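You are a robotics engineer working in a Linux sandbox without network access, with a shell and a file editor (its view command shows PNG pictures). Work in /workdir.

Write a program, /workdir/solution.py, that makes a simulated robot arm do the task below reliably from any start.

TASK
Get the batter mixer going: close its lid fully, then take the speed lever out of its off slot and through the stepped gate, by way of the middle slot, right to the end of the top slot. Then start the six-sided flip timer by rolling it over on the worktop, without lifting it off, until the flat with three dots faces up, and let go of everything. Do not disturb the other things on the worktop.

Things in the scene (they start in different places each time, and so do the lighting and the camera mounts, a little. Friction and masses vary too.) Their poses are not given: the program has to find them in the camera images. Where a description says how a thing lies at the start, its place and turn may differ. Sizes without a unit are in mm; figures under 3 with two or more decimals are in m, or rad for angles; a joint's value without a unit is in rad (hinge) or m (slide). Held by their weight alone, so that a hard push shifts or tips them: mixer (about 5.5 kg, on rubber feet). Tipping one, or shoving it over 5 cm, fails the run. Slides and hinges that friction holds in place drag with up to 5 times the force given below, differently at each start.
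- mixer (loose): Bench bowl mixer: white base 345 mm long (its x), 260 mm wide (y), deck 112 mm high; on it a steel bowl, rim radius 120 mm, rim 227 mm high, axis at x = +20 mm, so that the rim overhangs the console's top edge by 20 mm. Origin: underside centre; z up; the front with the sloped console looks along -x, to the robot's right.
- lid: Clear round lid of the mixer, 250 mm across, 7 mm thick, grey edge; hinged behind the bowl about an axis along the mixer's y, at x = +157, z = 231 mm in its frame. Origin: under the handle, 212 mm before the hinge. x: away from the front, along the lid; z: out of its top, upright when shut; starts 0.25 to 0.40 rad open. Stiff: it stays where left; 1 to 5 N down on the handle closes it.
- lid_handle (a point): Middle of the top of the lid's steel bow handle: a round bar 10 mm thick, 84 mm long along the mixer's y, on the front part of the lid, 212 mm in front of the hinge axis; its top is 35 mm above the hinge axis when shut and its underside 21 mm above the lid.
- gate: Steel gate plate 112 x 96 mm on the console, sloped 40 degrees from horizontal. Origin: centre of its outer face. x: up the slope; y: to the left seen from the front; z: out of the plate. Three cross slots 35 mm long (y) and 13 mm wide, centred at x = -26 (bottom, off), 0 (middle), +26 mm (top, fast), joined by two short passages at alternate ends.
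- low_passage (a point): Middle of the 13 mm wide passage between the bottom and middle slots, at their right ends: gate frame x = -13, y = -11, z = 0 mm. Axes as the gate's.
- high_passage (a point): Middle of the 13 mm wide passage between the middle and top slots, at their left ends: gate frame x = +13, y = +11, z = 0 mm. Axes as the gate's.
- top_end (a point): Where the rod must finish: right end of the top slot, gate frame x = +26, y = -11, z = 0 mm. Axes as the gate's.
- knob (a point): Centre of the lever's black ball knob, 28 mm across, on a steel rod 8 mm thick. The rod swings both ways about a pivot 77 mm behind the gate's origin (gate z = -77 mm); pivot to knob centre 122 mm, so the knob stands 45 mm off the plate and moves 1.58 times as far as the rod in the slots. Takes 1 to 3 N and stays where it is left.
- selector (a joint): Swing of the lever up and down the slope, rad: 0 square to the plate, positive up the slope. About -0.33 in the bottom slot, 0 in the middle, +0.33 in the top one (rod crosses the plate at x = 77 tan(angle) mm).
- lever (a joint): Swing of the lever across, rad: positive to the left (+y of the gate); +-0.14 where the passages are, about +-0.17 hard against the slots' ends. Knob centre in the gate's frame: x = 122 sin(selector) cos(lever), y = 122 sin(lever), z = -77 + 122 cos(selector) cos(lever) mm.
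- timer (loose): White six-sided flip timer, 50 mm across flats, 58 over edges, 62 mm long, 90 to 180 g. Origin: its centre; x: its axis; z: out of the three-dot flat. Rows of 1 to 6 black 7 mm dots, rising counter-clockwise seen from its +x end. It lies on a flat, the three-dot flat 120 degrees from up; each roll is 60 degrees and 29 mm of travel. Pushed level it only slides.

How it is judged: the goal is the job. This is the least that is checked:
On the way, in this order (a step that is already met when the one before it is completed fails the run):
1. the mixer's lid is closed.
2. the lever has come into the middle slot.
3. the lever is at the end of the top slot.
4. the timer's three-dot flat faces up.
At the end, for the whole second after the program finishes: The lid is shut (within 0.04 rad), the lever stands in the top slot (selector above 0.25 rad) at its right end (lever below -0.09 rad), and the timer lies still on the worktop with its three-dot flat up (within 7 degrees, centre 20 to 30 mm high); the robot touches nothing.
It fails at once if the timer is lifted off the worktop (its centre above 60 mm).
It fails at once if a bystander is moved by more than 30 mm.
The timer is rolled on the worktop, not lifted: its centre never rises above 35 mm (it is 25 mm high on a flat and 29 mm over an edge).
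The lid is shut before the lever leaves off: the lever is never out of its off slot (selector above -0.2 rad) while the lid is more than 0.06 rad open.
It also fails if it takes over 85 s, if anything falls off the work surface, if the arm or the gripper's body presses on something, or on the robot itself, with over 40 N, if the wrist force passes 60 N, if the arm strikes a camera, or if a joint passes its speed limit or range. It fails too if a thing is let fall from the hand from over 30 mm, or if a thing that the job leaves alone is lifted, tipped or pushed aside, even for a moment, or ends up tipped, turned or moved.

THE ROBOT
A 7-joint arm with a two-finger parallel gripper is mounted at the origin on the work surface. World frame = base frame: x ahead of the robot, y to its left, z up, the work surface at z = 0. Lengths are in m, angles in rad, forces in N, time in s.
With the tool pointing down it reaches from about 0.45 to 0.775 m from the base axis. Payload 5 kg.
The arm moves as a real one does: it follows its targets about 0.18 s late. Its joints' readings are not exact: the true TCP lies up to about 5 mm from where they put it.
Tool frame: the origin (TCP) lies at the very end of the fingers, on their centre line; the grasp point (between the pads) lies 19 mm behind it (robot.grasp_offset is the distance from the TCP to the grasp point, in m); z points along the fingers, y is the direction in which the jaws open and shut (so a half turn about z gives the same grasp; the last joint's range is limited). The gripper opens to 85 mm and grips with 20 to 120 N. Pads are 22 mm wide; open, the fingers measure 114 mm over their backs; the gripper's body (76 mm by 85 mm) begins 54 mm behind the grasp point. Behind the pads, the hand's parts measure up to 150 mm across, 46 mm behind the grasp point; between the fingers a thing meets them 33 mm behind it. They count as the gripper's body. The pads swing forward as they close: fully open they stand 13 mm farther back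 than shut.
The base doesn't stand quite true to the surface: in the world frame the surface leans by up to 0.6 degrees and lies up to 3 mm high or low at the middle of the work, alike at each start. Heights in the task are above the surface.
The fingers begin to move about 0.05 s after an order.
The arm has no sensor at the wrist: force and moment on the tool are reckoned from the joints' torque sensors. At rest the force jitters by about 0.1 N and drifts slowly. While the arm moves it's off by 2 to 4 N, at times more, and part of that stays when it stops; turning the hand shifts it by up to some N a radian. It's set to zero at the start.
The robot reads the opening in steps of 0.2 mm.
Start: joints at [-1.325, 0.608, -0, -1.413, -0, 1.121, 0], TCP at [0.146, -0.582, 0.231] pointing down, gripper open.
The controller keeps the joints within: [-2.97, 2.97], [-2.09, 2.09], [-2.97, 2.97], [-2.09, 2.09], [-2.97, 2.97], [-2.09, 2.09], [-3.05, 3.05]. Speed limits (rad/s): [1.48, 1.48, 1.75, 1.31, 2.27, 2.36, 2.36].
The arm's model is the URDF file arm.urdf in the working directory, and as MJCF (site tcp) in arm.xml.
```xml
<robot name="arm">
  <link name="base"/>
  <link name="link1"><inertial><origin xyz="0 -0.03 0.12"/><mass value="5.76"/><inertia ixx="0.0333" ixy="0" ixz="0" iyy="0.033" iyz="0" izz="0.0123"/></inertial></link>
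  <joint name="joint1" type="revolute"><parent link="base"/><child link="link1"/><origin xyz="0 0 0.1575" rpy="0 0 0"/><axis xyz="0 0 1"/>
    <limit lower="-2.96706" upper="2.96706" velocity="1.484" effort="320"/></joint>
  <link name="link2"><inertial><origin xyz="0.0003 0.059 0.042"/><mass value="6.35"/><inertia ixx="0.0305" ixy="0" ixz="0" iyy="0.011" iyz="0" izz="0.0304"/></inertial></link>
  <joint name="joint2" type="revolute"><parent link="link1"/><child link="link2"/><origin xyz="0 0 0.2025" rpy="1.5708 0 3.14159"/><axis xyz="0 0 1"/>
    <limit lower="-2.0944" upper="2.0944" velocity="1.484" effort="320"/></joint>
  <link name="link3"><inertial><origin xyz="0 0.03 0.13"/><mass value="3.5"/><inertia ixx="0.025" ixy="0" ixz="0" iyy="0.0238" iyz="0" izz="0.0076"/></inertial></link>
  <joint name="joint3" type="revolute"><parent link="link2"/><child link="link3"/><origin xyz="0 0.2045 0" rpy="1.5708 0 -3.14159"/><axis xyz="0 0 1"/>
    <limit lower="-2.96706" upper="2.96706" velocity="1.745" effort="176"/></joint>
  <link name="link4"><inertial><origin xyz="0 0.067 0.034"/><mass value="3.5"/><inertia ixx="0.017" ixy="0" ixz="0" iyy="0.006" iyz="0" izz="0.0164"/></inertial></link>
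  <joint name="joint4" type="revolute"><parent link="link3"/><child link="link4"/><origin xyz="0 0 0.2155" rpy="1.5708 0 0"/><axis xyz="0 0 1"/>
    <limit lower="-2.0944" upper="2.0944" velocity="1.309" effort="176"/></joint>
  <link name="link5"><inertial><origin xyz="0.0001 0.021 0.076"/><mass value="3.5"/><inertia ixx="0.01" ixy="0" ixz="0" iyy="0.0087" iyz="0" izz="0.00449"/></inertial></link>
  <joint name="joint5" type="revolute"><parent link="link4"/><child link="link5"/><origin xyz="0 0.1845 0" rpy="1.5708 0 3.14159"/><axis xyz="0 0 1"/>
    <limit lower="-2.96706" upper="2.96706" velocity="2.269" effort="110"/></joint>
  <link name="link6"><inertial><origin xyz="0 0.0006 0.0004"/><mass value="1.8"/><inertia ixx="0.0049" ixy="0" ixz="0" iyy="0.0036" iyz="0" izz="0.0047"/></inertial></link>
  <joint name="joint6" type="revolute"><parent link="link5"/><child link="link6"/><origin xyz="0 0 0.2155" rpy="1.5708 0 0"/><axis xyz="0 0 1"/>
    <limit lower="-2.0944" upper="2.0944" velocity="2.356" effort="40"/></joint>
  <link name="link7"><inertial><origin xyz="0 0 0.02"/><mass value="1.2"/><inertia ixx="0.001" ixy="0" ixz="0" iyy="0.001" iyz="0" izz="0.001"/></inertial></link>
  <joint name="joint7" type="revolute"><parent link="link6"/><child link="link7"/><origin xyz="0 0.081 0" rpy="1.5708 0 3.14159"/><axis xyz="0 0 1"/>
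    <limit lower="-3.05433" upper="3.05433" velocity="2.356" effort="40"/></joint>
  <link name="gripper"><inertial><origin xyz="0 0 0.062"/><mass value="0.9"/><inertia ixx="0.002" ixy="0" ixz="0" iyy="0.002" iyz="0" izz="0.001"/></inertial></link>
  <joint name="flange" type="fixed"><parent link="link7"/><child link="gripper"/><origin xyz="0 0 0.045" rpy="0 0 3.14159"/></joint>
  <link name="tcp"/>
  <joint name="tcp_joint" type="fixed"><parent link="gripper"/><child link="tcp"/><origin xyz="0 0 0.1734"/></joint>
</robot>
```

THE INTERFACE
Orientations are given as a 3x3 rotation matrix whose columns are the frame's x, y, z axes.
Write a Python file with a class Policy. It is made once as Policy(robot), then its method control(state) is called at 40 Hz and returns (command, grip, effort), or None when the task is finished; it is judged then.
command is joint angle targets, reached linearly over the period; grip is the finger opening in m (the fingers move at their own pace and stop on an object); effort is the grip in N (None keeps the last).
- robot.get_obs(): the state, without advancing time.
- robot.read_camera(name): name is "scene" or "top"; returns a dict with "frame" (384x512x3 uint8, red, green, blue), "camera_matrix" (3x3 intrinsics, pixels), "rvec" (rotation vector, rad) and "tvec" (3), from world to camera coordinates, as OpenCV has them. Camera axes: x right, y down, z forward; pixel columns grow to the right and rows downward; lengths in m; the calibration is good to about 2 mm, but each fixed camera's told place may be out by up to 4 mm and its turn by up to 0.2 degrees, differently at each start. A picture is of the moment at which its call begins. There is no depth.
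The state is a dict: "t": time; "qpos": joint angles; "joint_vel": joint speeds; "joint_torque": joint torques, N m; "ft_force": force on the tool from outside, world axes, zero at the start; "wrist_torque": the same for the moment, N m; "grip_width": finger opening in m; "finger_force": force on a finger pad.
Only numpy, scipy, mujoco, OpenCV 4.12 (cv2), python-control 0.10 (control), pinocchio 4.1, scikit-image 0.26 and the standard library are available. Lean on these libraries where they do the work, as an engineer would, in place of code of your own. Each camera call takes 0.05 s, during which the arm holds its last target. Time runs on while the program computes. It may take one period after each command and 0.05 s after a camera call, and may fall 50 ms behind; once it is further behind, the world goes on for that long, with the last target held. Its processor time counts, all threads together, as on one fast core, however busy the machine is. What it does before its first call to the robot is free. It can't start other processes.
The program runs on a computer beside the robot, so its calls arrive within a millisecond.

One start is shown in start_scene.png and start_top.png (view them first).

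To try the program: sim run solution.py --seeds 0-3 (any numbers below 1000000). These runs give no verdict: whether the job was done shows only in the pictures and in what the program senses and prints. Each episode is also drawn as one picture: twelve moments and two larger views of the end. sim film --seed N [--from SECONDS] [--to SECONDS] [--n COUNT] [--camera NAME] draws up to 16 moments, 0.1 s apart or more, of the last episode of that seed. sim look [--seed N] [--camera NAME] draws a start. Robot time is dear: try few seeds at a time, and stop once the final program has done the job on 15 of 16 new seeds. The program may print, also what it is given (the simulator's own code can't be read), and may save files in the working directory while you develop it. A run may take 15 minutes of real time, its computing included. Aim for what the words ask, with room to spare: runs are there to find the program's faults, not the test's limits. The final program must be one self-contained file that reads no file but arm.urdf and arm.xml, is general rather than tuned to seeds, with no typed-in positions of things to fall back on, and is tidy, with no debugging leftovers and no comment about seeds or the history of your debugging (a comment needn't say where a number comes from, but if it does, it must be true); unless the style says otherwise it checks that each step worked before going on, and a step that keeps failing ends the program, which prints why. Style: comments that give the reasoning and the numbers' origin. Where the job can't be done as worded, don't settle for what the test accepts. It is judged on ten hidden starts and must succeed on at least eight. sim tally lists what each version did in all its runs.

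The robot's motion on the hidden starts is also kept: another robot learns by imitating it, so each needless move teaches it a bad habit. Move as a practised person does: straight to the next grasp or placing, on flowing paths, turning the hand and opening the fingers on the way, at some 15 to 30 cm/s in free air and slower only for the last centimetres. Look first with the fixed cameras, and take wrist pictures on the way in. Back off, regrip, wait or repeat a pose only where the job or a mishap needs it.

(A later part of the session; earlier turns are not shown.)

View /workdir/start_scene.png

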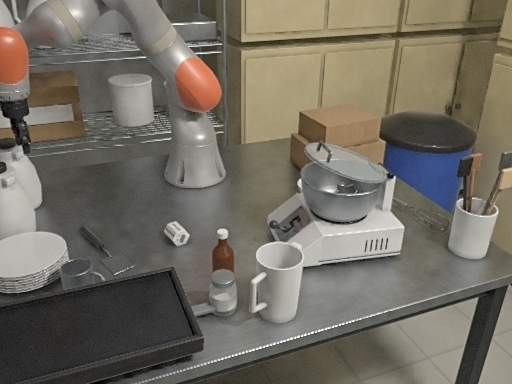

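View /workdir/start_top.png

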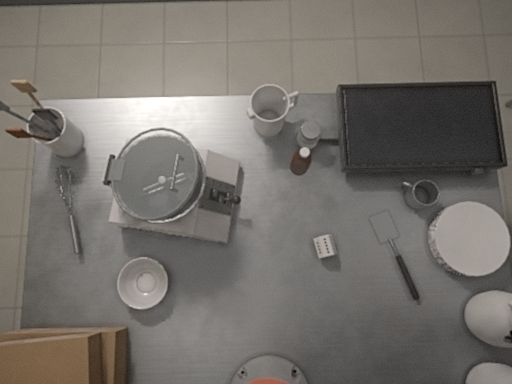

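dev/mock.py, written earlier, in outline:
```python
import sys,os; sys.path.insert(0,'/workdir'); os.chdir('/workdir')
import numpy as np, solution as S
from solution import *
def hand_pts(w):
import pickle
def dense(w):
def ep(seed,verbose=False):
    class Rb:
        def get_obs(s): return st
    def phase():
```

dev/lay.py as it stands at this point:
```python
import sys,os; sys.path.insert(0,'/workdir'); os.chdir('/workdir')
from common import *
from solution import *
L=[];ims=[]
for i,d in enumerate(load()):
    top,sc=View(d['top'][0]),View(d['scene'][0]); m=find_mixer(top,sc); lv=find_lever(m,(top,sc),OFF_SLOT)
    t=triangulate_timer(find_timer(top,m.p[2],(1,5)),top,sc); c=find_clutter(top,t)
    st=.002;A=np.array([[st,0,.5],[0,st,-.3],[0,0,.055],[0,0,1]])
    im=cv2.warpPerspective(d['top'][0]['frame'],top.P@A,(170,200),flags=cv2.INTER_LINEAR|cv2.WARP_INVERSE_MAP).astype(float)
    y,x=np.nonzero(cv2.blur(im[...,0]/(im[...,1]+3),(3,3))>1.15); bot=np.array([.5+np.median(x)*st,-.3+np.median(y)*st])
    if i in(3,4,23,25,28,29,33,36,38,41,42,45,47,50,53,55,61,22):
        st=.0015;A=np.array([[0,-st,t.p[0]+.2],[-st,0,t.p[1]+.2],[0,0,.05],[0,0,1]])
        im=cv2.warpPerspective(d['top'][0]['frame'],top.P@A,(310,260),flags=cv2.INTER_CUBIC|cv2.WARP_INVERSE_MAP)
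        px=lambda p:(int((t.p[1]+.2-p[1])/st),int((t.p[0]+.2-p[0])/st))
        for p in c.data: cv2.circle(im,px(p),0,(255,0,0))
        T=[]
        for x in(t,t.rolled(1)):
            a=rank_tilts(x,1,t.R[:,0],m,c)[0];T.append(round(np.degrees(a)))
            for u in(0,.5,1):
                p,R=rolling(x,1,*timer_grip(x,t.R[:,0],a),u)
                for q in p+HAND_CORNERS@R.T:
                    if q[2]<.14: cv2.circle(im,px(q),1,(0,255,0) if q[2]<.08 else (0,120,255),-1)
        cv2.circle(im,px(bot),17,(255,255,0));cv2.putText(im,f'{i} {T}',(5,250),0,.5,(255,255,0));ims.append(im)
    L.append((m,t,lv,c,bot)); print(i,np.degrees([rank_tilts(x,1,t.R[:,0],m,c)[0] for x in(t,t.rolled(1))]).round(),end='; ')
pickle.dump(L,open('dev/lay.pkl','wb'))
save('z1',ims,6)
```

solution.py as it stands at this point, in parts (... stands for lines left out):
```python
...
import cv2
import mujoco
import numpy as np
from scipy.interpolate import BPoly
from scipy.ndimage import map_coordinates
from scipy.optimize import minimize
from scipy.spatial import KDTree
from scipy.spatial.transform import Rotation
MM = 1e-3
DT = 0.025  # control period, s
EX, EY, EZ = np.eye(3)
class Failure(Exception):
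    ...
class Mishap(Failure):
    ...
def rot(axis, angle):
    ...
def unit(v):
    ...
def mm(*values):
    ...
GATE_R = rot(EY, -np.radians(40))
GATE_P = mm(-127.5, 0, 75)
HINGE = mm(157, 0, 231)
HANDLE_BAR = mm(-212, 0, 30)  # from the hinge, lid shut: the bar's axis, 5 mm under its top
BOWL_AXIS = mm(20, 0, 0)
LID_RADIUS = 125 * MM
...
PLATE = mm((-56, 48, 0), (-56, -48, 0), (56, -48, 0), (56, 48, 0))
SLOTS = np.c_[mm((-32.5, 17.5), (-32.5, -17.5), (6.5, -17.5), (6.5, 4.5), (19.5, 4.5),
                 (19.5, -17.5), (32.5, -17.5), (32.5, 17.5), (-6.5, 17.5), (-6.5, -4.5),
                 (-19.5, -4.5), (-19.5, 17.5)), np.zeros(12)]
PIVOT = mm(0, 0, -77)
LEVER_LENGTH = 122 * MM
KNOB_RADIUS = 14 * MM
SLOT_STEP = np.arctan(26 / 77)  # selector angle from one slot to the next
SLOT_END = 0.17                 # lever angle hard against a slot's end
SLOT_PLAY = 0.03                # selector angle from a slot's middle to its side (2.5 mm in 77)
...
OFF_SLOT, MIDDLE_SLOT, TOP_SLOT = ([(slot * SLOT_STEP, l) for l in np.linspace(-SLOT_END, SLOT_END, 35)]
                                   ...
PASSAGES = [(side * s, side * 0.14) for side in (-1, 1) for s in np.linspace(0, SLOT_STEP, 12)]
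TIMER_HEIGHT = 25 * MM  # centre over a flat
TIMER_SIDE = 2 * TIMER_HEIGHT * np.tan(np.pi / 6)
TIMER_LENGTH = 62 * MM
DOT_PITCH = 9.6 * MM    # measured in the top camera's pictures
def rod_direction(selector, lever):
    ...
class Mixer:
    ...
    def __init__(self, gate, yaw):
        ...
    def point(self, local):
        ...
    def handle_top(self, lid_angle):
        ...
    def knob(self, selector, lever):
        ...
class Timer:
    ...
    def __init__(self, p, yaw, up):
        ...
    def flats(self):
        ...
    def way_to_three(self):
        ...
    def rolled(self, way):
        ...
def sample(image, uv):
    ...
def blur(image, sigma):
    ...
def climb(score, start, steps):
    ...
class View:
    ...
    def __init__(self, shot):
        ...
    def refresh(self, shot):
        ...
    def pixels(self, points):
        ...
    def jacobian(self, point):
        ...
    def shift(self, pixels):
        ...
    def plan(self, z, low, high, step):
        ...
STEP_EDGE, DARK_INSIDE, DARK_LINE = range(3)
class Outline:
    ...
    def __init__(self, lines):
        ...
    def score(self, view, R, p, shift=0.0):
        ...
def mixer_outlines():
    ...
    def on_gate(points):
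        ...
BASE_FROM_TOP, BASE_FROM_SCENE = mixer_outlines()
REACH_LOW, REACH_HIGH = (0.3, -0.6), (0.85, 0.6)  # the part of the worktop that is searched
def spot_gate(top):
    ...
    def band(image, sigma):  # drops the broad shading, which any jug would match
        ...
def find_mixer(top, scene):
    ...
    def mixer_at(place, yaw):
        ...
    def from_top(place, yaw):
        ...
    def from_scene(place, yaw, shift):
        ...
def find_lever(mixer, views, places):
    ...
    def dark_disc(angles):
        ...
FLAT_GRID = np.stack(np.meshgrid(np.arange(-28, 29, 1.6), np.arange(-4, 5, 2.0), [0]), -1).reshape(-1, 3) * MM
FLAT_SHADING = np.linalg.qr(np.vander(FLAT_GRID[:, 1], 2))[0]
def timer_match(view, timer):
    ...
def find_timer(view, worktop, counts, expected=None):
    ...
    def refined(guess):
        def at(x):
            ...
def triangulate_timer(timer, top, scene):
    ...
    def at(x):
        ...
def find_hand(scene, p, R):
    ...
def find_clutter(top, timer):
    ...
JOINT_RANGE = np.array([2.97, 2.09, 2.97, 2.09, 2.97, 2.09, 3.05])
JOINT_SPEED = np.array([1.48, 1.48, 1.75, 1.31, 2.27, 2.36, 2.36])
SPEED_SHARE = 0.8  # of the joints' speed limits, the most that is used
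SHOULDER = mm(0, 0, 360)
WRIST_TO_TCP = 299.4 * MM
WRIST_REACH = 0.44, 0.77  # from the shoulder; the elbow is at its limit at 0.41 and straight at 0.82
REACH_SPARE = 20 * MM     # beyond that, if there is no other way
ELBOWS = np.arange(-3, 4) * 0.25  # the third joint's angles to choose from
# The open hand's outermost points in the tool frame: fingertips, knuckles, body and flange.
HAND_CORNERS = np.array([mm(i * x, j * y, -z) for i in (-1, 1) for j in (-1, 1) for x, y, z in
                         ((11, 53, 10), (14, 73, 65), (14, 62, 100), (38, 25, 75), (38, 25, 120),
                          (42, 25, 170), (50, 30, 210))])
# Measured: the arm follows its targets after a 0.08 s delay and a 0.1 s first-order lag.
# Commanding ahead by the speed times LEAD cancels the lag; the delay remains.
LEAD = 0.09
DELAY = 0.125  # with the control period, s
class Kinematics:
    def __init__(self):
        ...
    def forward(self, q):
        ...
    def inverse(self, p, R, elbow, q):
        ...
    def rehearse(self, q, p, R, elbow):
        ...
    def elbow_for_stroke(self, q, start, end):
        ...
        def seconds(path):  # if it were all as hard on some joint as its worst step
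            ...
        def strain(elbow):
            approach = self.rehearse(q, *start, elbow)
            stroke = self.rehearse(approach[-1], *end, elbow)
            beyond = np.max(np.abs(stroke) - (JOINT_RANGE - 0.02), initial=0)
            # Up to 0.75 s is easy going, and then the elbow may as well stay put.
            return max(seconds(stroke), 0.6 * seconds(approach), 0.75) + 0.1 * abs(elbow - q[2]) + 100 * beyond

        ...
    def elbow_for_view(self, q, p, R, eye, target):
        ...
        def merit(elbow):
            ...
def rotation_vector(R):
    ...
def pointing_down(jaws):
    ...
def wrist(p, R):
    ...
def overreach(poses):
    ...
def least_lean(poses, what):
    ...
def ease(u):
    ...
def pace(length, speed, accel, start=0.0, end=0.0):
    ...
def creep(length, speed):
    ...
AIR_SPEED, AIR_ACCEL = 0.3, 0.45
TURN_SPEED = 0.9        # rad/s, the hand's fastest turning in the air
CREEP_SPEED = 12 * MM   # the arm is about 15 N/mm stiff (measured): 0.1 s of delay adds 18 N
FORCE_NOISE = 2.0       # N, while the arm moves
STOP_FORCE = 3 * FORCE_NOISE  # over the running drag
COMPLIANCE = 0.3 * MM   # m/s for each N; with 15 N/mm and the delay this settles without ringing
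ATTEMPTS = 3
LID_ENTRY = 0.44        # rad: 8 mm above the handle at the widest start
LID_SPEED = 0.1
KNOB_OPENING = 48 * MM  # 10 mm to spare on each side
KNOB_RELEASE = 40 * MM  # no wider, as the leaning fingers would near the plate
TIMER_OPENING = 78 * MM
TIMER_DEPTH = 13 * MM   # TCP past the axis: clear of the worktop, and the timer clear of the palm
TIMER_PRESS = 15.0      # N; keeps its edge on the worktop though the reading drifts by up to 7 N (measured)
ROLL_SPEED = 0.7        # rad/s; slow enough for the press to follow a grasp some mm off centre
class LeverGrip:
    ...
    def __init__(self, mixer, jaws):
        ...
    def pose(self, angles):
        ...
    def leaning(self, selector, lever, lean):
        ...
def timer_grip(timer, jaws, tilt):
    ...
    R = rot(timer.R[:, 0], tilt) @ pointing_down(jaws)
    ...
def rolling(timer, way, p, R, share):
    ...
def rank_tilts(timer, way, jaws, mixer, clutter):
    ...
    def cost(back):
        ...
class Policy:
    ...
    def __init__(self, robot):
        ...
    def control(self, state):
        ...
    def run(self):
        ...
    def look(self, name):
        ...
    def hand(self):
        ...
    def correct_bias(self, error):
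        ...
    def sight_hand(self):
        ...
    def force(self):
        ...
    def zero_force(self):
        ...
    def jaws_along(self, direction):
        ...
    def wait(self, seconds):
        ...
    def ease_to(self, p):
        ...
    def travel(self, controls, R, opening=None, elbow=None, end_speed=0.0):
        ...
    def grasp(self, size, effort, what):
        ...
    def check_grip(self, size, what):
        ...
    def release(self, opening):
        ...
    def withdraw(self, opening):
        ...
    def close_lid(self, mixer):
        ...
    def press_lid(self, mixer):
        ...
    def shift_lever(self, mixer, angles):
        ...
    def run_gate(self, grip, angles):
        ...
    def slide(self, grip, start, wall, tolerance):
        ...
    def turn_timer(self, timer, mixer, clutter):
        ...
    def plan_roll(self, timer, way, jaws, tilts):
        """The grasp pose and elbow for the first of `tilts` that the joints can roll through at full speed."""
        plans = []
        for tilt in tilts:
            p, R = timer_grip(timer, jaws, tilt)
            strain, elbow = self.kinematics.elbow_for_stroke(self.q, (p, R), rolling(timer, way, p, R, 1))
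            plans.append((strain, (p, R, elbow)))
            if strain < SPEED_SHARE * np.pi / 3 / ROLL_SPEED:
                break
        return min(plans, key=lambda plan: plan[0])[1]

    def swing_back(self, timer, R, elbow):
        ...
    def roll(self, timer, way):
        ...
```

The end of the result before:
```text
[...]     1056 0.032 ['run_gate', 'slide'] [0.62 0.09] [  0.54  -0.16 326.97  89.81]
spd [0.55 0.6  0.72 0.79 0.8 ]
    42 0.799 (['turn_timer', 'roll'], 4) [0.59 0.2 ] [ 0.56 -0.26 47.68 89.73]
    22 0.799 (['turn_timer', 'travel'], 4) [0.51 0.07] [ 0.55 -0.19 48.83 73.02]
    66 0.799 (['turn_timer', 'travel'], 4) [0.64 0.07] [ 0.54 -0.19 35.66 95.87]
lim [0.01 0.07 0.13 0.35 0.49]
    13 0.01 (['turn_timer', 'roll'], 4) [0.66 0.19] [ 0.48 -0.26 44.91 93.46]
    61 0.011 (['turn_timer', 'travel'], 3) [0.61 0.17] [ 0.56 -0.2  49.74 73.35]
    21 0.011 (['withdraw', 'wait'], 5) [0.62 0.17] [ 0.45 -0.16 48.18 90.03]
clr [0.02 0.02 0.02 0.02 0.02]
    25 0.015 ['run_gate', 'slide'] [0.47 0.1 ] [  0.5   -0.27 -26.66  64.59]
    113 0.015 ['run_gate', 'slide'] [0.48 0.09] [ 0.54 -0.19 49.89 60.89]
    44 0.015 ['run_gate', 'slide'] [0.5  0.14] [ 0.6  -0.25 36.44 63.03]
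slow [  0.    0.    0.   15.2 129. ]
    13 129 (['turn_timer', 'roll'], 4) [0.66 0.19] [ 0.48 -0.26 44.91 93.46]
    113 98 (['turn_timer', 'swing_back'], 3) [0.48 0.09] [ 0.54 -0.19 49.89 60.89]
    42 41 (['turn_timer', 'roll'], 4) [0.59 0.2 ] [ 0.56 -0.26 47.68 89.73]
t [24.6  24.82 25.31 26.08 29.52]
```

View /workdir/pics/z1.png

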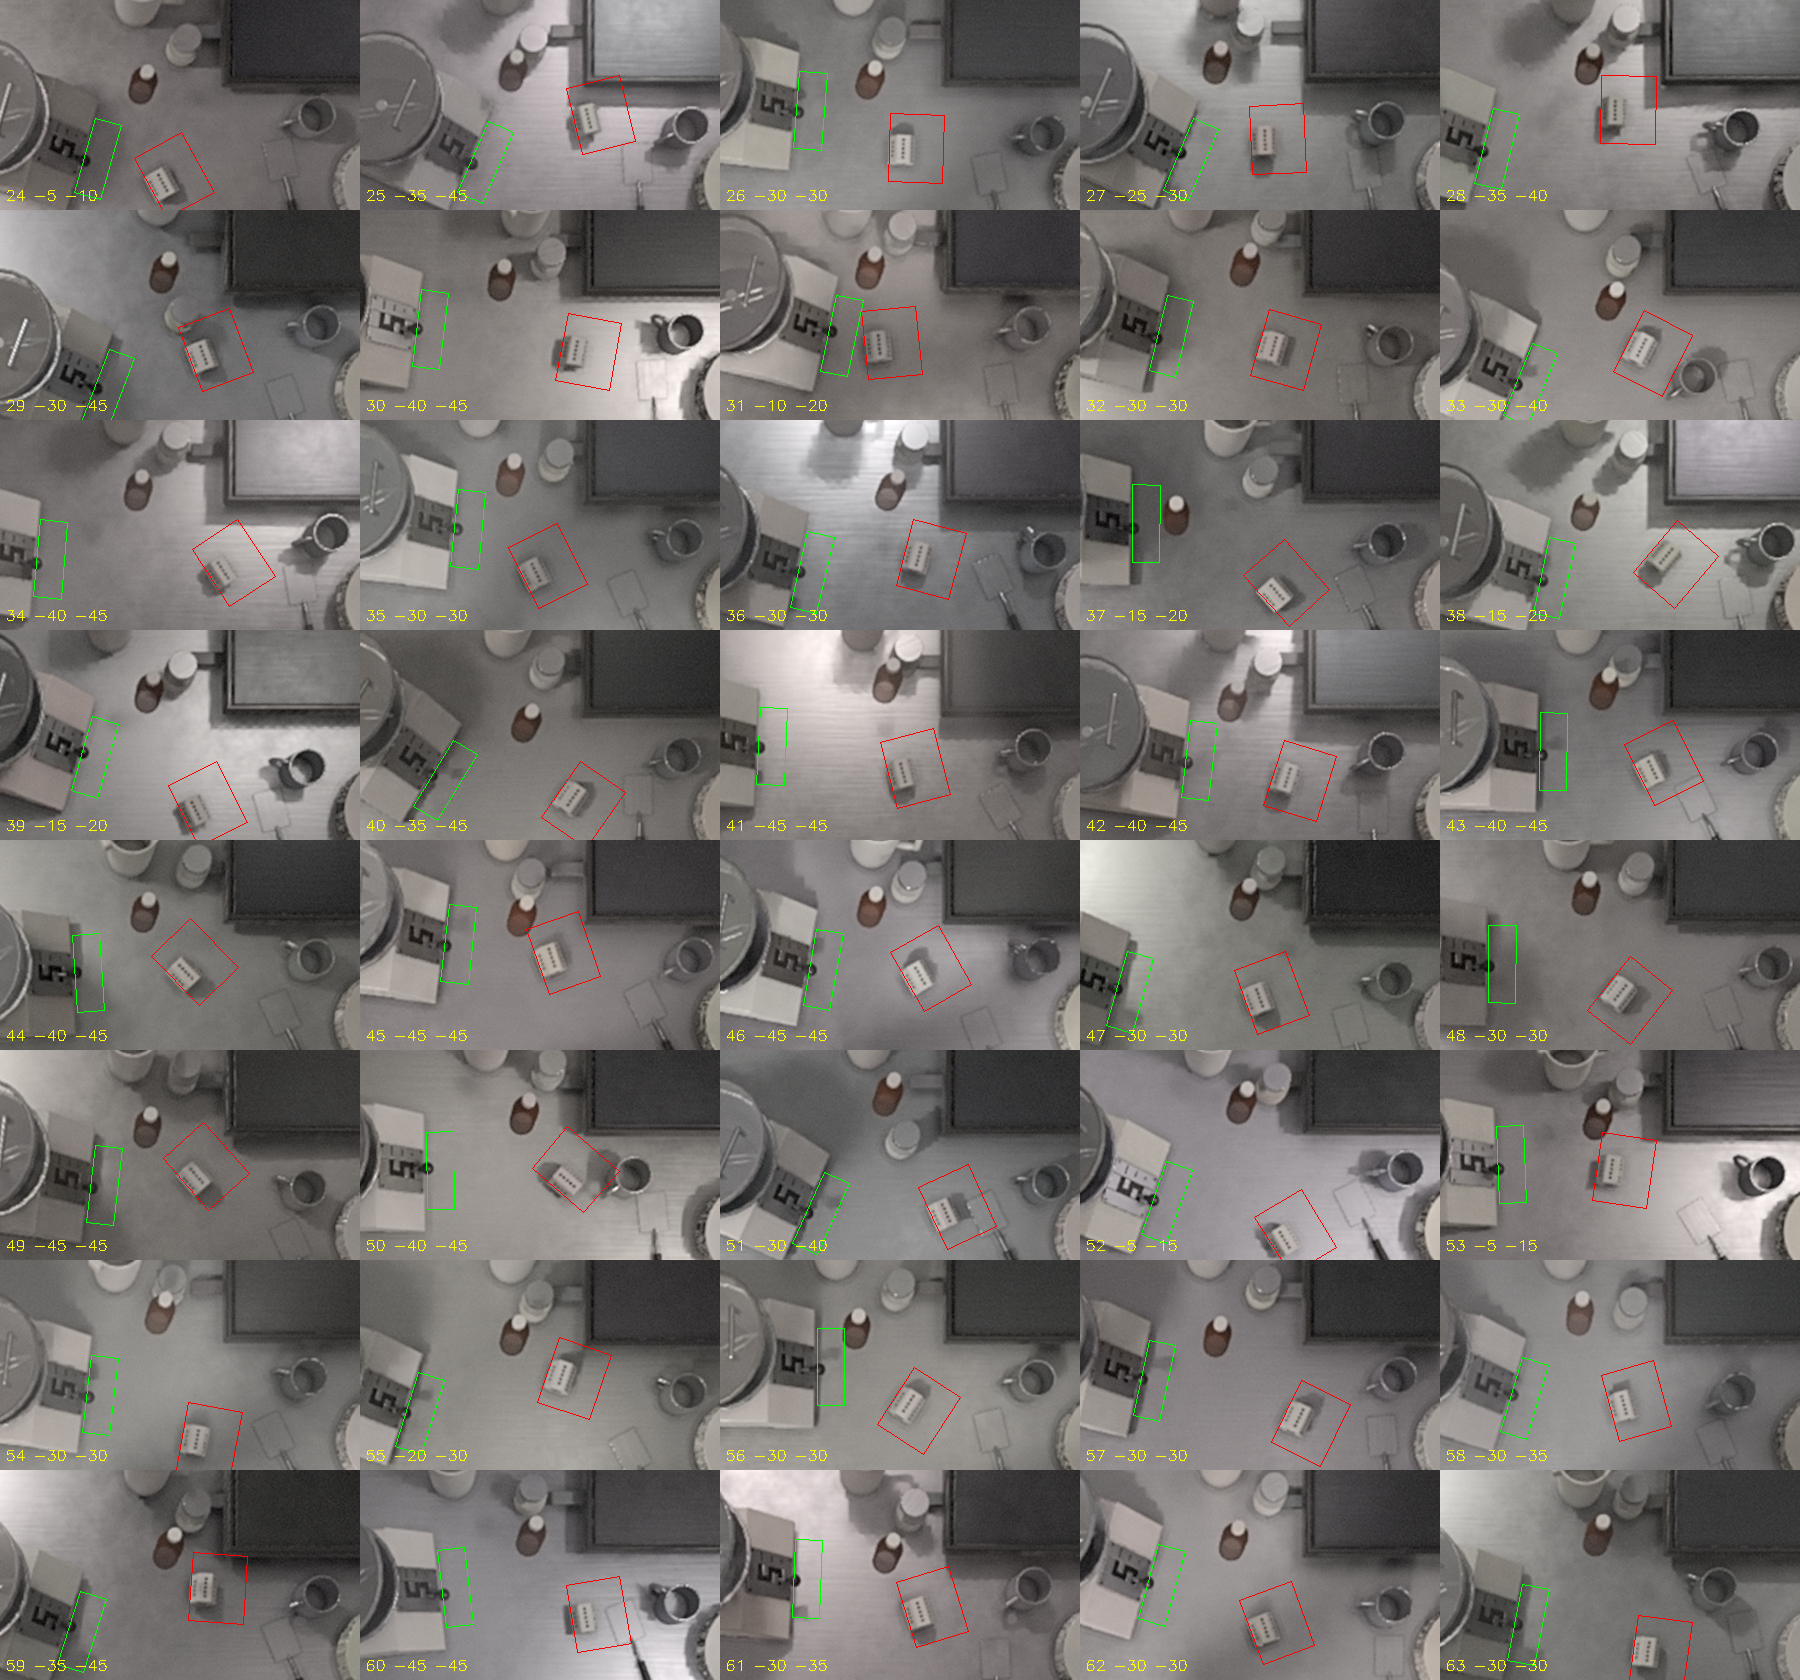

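```bash
cd /workdir/dev; sed -i 's/cv2.blur(im\[...,0\]\/(im\[...,1\]+3),(3,3))>1.15)/(lambda r:r>1+(r.max()-1)*.5)(cv2.blur(im[...,0]\/(im[...,1]+3),(7,7))))/' lay.py; python lay.py; echo; python - <<'E'
import mock,solution as S,numpy as np
f=S.Kinematics.elbow_for_stroke
def g(*a):
    r=f(*a); print('   strain',np.round(r,2)); return r
S.Kinematics.elbow_for_stroke=g
for s in(13,113): mock.ep(s,True)
E
```

View /workdir/pics/z1.png

```text
0 [-20. -30.]; 1 [-15. -25.]; 2 [-35. -40.]; 3 [-30. -30.]; 4 [-45. -35.]; 5 [-30. -35.]; 6 [-30. -30.]; 7 [-30. -30.]; 8 [-35. -35.]; 9 [-35. -35.]; 10 [-30. -30.]; 11 [-30. -30.]; 12 [-25. -30.]; 13 [-30. -30.]; 14 [-40. -45.]; 15 [-45. -45.]; 16 [-30. -30.]; 17 [-35. -35.]; 18 [-30. -30.]; 19 [-25. -30.]; 20 [-35. -35.]; 21 [-30. -30.]; 22 [-45. -45.]; 23 [-30. -30.]; 24 [ -5. -10.]; 25 [-45. -40.]; 26 [-30. -30.]; 27 [-25. -35.]; 28 [-35. -45.]; 29 [-20. -35.]; 30 [-35. -40.]; 31 [-15. -20.]; 32 [-30. -30.]; 33 [-30. -40.]; 34 [-40. -45.]; 35 [-30. -30.]; 36 [-40. -40.]; 37 [-15. -20.]; 38 [-15. -20.]; 39 [-15. -20.]; 40 [-35. -35.]; 41 [-35. -45.]; 42 [-30. -30.]; 43 [-30. -35.]; 44 [-35. -45.]; 45 [-20. -35.]; 46 [-35. -45.]; 47 [-30. -30.]; 48 [-30. -30.]; 49 [-45. -45.]; 50 [-40. -45.]; 51 [-30. -35.]; 52 [ -5. -15.]; 53 [-25. -30.]; 54 [-30. -30.]; 55 [-25. -20.]; 56 [-30. -30.]; 57 [-30. -30.]; 58 [-30. -30.]; 59 [-30. -40.]; 60 [-40. -45.]; 61 [-40. -45.]; 62 [-30. -30.]; 63 [-30. -30.]; 
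0.03 ['run', 'close_lid', 'travel'] [-1.32  0.61  0.   -1.41  0.    1.12  0.  ]
4.02 ['run', 'close_lid', 'press_lid'] [ 0.45  0.73  0.   -0.9  -0.06  1.37  1.97]
5.83 ['run', 'close_lid', 'press_lid', 'ease_to'] [ 0.4   0.74  0.   -1.12 -0.06  1.14  1.93]
5.93 ['run', 'shift_lever', 'travel'] [ 0.4   0.73  0.   -1.11 -0.06  1.15  1.93]
7.68 ['run', 'shift_lever', 'grasp', 'wait'] [ 0.13  0.94  0.   -1.31  0.23  0.84  1.56]
7.80 ['run', 'shift_lever', 'grasp'] [ 0.13  0.94  0.   -1.31  0.23  0.84  1.56]
7.98 ['run', 'shift_lever', 'run_gate', 'slide'] [ 0.13  0.94  0.   -1.31  0.23  0.84  1.56]
14.85 ['run', 'shift_lever', 'run_gate', 'ease_to'] [ 0.06  1.15  0.   -0.87  0.6   1.36  1.36]
14.95 ['run', 'shift_lever', 'release'] [ 0.06  1.15  0.   -0.88  0.6   1.36  1.36]
   strain [ 1.28 -0.25]
   strain [1.33 0.75]
   strain [1.41 0.  ]
15.03 ['run', 'turn_timer', 'travel'] [ 0.06  1.14  0.   -0.88  0.6   1.36  1.36]
17.88 ['run', 'turn_timer', 'grasp', 'wait'] [-0.24  0.79 -0.25 -1.96  0.48  0.09 -0.07]
18.00 ['run', 'turn_timer', 'grasp'] [-0.24  0.79 -0.25 -1.96  0.49  0.09 -0.08]
18.13 ['run', 'turn_timer', 'roll'] [-0.24  0.79 -0.25 -1.96  0.49  0.09 -0.08]
20.32 ['run', 'turn_timer', 'release'] [-0.49  1.36 -0.25 -0.77  0.35  1.73  0.08]
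   strain [ 1.22 -0.25]
   strain [1.45 0.75]
   strain [1.4  0.75]
   strain [ 1.58 -0.25]
20.42 ['run', 'turn_timer', 'swing_back'] [-0.49  1.36 -0.25 -0.77  0.35  1.73  0.08]
23.82 ['run', 'turn_timer', 'grasp', 'wait'] [-0.22  0.83 -0.25 -2.    2.96  0.15 -2.93]
23.95 ['run', 'turn_timer', 'grasp'] [-0.22  0.83 -0.25 -2.    2.96  0.15 -2.93]
24.07 ['run', 'turn_timer', 'roll'] [-0.22  0.83 -0.25 -2.    2.96  0.15 -2.93]
27.75 ['run', 'turn_timer', 'release'] [-0.48  1.28 -0.25 -0.86  0.33  1.55  0.08]
27.85 ['run', 'turn_timer', 'withdraw', 'release'] [-0.48  1.28 -0.25 -0.86  0.33  1.55  0.08]
27.87 ['run', 'turn_timer', 'withdraw', 'travel'] [-0.48  1.28 -0.25 -0.86  0.33  1.55  0.08]
29.42 ['run', 'turn_timer', 'withdraw', 'wait'] [-0.74  1.28  0.5  -0.64 -0.32  1.79  0.35]
Done: lid shut, lever at the end of the top slot, three dots up.
0.03 ['run', 'close_lid', 'travel'] [-1.32  0.61  0.   -1.41  0.    1.12  0.  ]
3.57 ['run', 'close_lid', 'press_lid'] [ 0.34  0.43  0.   -1.36 -0.    1.35  2.41]
5.38 ['run', 'close_lid', 'press_lid', 'ease_to'] [ 0.29  0.44  0.   -1.58 -0.    1.12  2.37]
5.48 ['run', 'shift_lever', 'travel'] [ 0.29  0.44  0.   -1.58 -0.    1.12  2.37]
7.23 ['run', 'shift_lever', 'grasp', 'wait'] [-0.04  0.69  0.   -1.88  0.34  0.75  1.49]
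7.35 ['run', 'shift_lever', 'grasp'] [-0.04  0.69  0.   -1.88  0.34  0.75  1.49]
7.53 ['run', 'shift_lever', 'run_gate', 'slide'] [-0.04  0.69  0.   -1.88  0.34  0.75  1.49]
14.28 ['run', 'shift_lever', 'run_gate', 'ease_to'] [-0.19  0.88  0.   -1.57  0.74  1.27  1.41]
14.38 ['run', 'shift_lever', 'release'] [-0.19  0.88  0.   -1.57  0.74  1.27  1.41]
   strain [ 1.22 -0.5 ]
   strain [1.38 0.75]
   strain [1.22 0.75]
   strain [ 1.53 -0.25]
   strain [1.26 0.75]
14.45 ['run', 'turn_timer', 'travel'] [-0.19  0.88  0.   -1.57  0.74  1.27  1.41]
19.12 ['run', 'turn_timer', 'grasp', 'wait'] [ 0.18  0.89 -0.5  -1.98  2.5   0.13 -1.85]
19.25 ['run', 'turn_timer', 'grasp'] [ 0.18  0.89 -0.5  -1.98  2.5   0.14 -1.85]
19.37 ['run', 'turn_timer', 'roll'] [ 0.18  0.89 -0.5  -1.98  2.5   0.14 -1.85]
22.20 ['run', 'turn_timer', 'release'] [-0.22  1.31 -0.5  -0.88  0.58  1.58  0.04]
   strain [1.38 0.75]
   strain [1.59 0.75]
   strain [1.53 0.75]
   strain [1.74 0.75]
22.30 ['run', 'turn_timer', 'swing_back'] [-0.22  1.31 -0.5  -0.88  0.58  1.58  0.04]
24.77 ['run', 'turn_timer', 'grasp', 'wait'] [-0.83  1.05  0.75 -1.95 -2.1   0.8   2.09]
24.90 ['run', 'turn_timer', 'grasp'] [-0.84  1.05  0.75 -1.95 -2.11  0.81  2.09]
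25.02 ['run', 'turn_timer', 'roll'] [-0.84  1.05  0.75 -1.95 -2.11  0.81  2.09]
27.22 ['run', 'turn_timer', 'release'] [-0.7   1.37  0.75 -0.85 -0.58  1.53  0.53]
27.32 ['run', 'turn_timer', 'withdraw', 'release'] [-0.7   1.37  0.75 -0.85 -0.58  1.53  0.53]
27.35 ['run', 'turn_timer', 'withdraw', 'travel'] [-0.7   1.37  0.75 -0.85 -0.58  1.53  0.53]
28.32 ['run', 'turn_timer', 'withdraw', 'wait'] [-0.65  1.3   0.75 -0.65 -0.54  1.74  0.48]
Done: lid shut, lever at the end of the top slot, three dots up.
```

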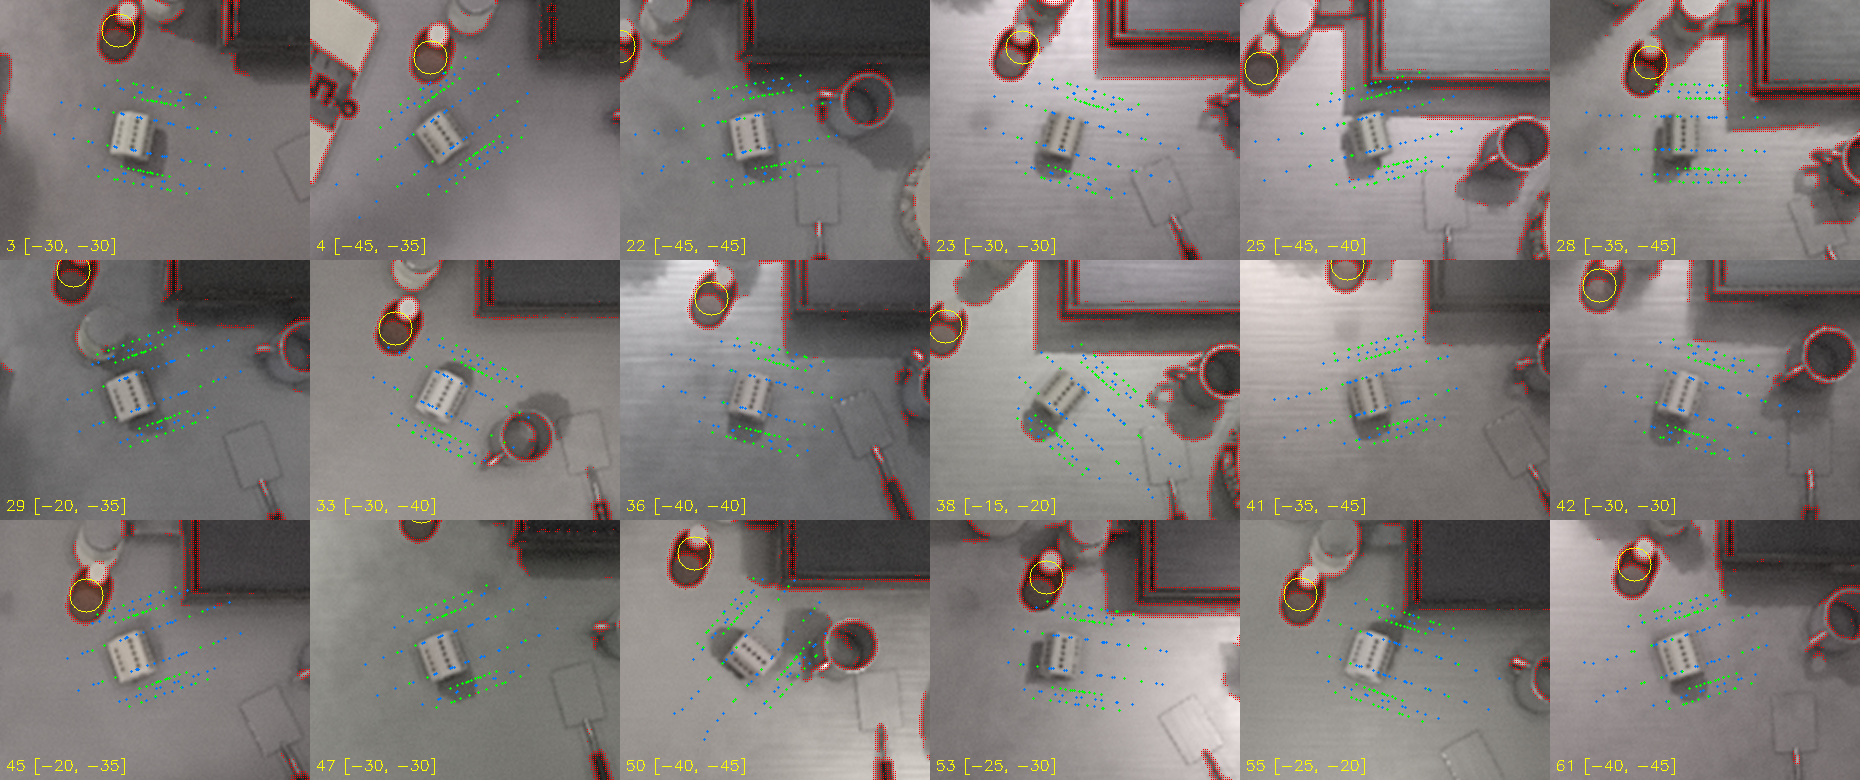

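```bash
cd /workdir; python - <<'E'
s=open('solution.py').read()
def rep(a,b):
    global s
    assert s.count(a)==1,a
    s=s.replace(a,b)
rep('''            beyond = np.max(np.abs(stroke) - (JOINT_RANGE - 0.02), initial=0)
''','''            # Joints are to stay inside their range, and the wrist bent by 0.3 rad or more.
            beyond = max(np.max(np.abs(stroke) - (JOINT_RANGE - 0.02)),
                         0.3 - min(joints[5] for joints in approach[4:] + stroke), 0)
''')
rep("+ 100 * beyond","+ 20 * beyond")
rep("ELBOWS = np.arange(-3, 4) * 0.25","ELBOWS = np.arange(-3, 4) * 0.3")
rep("if strain < SPEED_SHARE * np.pi / 3 / ROLL_SPEED:","if strain < np.pi / 3 / ROLL_SPEED:")
rep("that the joints can roll through at full speed.","that the joints can keep pace with.")
open('solution.py','w').write(s)
E
cd dev; OMP_NUM_THREADS=1 python mock.py | head -21;  OMP_NUM_THREADS=1 python mock.py real | grep -A7 '^bot\|^lim\|^slow'
```

```text
spd [0.53 0.6  0.71 0.79 0.8 ]
    11 0.799 (['turn_timer', 'swing_back'], 3) [0.54 0.17] [ 0.44 -0.25 43.18 63.27]
    92 0.798 (['turn_timer', 'swing_back'], 4) [0.52 0.11] [ 0.49 -0.27 36.46 82.64]
    113 0.797 (['turn_timer', 'swing_back'], 3) [0.48 0.09] [ 0.54 -0.19 49.89 60.89]
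lim [0.01 0.08 0.14 0.35 0.49]
    21 0.01 (['withdraw', 'wait'], 5) [0.62 0.17] [ 0.45 -0.16 48.18 90.03]
    52 0.012 (['withdraw', 'wait'], 5) [0.6  0.14] [ 0.43 -0.18 46.99 83.25]
    0 0.019 (['withdraw', 'wait'], 5) [0.55 0.06] [ 0.43 -0.13 41.71 84.12]
clr [0.02 0.02 0.02 0.02 0.02]
    25 0.015 ['run_gate', 'slide'] [0.47 0.1 ] [  0.5   -0.27 -26.66  64.59]
    113 0.015 ['run_gate', 'slide'] [0.48 0.09] [ 0.54 -0.19 49.89 60.89]
    44 0.015 ['run_gate', 'slide'] [0.5  0.14] [ 0.6  -0.25 36.44 63.03]
slow [ 0.   0.   0.  11.1 46. ]
    61 46 (['turn_timer', 'roll'], 3) [0.61 0.17] [ 0.56 -0.2  49.74 73.35]
    82 34 (['turn_timer', 'swing_back'], 3) [0.68 0.09] [ 0.61 -0.2  44.21 98.9 ]
    44 23 (['turn_timer', 'swing_back'], 3) [0.5  0.14] [ 0.6  -0.25 36.44 63.03]
t [24.6  24.87 25.35 26.19 27.32]
    61 27.325 (['turn_timer', 'roll'], 3) [0.61 0.17] [ 0.56 -0.2  49.74 73.35]
    32 27.2 (['turn_timer', 'swing_back'], 3) [0.56 0.13] [ 0.49 -0.15 47.36 64.57]
    91 27.15 (['run_gate', 'slide'], 4) [0.62 0.2 ] [ 0.48 -0.12 40.94 69.61]
pl [0.01 0.01 0.02 0.02 0.02]
lim [0.05 0.08 0.11 0.33 0.44]
    1034 0.046 (['turn_timer', 'travel'], 3) [0.55 0.22] [ 0.52 -0.24 33.41 85.18]
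    1050 0.068 (['turn_timer', 'travel'], 3) [0.58 0.16] [ 0.56 -0.2  49.13 90.61]
    1039 0.071 (['turn_timer', 'travel'], 3) [0.59 0.12] [ 0.45 -0.18 26.48 74.22]
clr [0.02 0.02 0.02 0.02 0.02]
    1018 0.015 ['run_gate', 'slide'] [0.48 0.12] [  0.56  -0.22 336.59  61.31]
    1011 0.016 ['run_gate', 'slide'] [0.49 0.2 ] [  0.51  -0.16 337.33  73.14]
    1002 0.016 ['run_gate', 'slide'] [0.49 0.07] [  0.47  -0.2  357.89  66.66]
slow [ 0.  0.  0.  4. 19.]
    1050 19 (['turn_timer', 'swing_back'], 3) [0.58 0.16] [ 0.56 -0.2  49.13 90.61]
    1045 13 (['turn_timer', 'swing_back'], 4) [0.63 0.11] [ 0.59 -0.17 19.22 83.44]
    1015 8 (['run_gate', 'slide'], 4) [0.56 0.17] [ 0.57 -0.23 17.98 71.32]
t [24.7  24.95 25.47 26.07 26.9 ]
    1037 26.9 (['turn_timer', 'swing_back'], 3) [0.62 0.19] [ 0.47 -0.18 41.79 89.27]
    1005 26.4 (['run_gate', 'slide'], 4) [0.53 0.22] [ 0.48 -0.24  5.84 74.53]
    1047 26.275 (['run_gate', 'slide'], 4) [0.54 0.22] [ 0.5  -0.14 20.33 74.26]
--
bot [-0.    0.02  0.08  0.12  0.17]
    1033 -0.002 ['grasp', 'wait'] [0.5  0.13] [  0.55  -0.19 333.36  68.27]
    1004 0.005 ['turn_timer', 'swing_back'] [0.61 0.09] [ 0.55 -0.1  35.36 68.35]
    1045 0.007 ['turn_timer', 'travel'] [0.63 0.11] [ 0.59 -0.17 19.22 83.44]
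    1028 0.007 ['turn_timer', 'travel'] [0.54 0.2 ] [  0.61  -0.13 359.22  76.1 ]
    1053 0.01 ['turn_timer', 'travel'] [0.59 0.17] [  0.59  -0.13 351.92  92.19]
    1059 0.014 ['grasp', 'wait'] [0.52 0.15] [  0.59  -0.2  356.34  72.49]
    1009 0.021 ['turn_timer', 'roll'] [0.66 0.13] [  0.58  -0.26 349.15  90.36]
```

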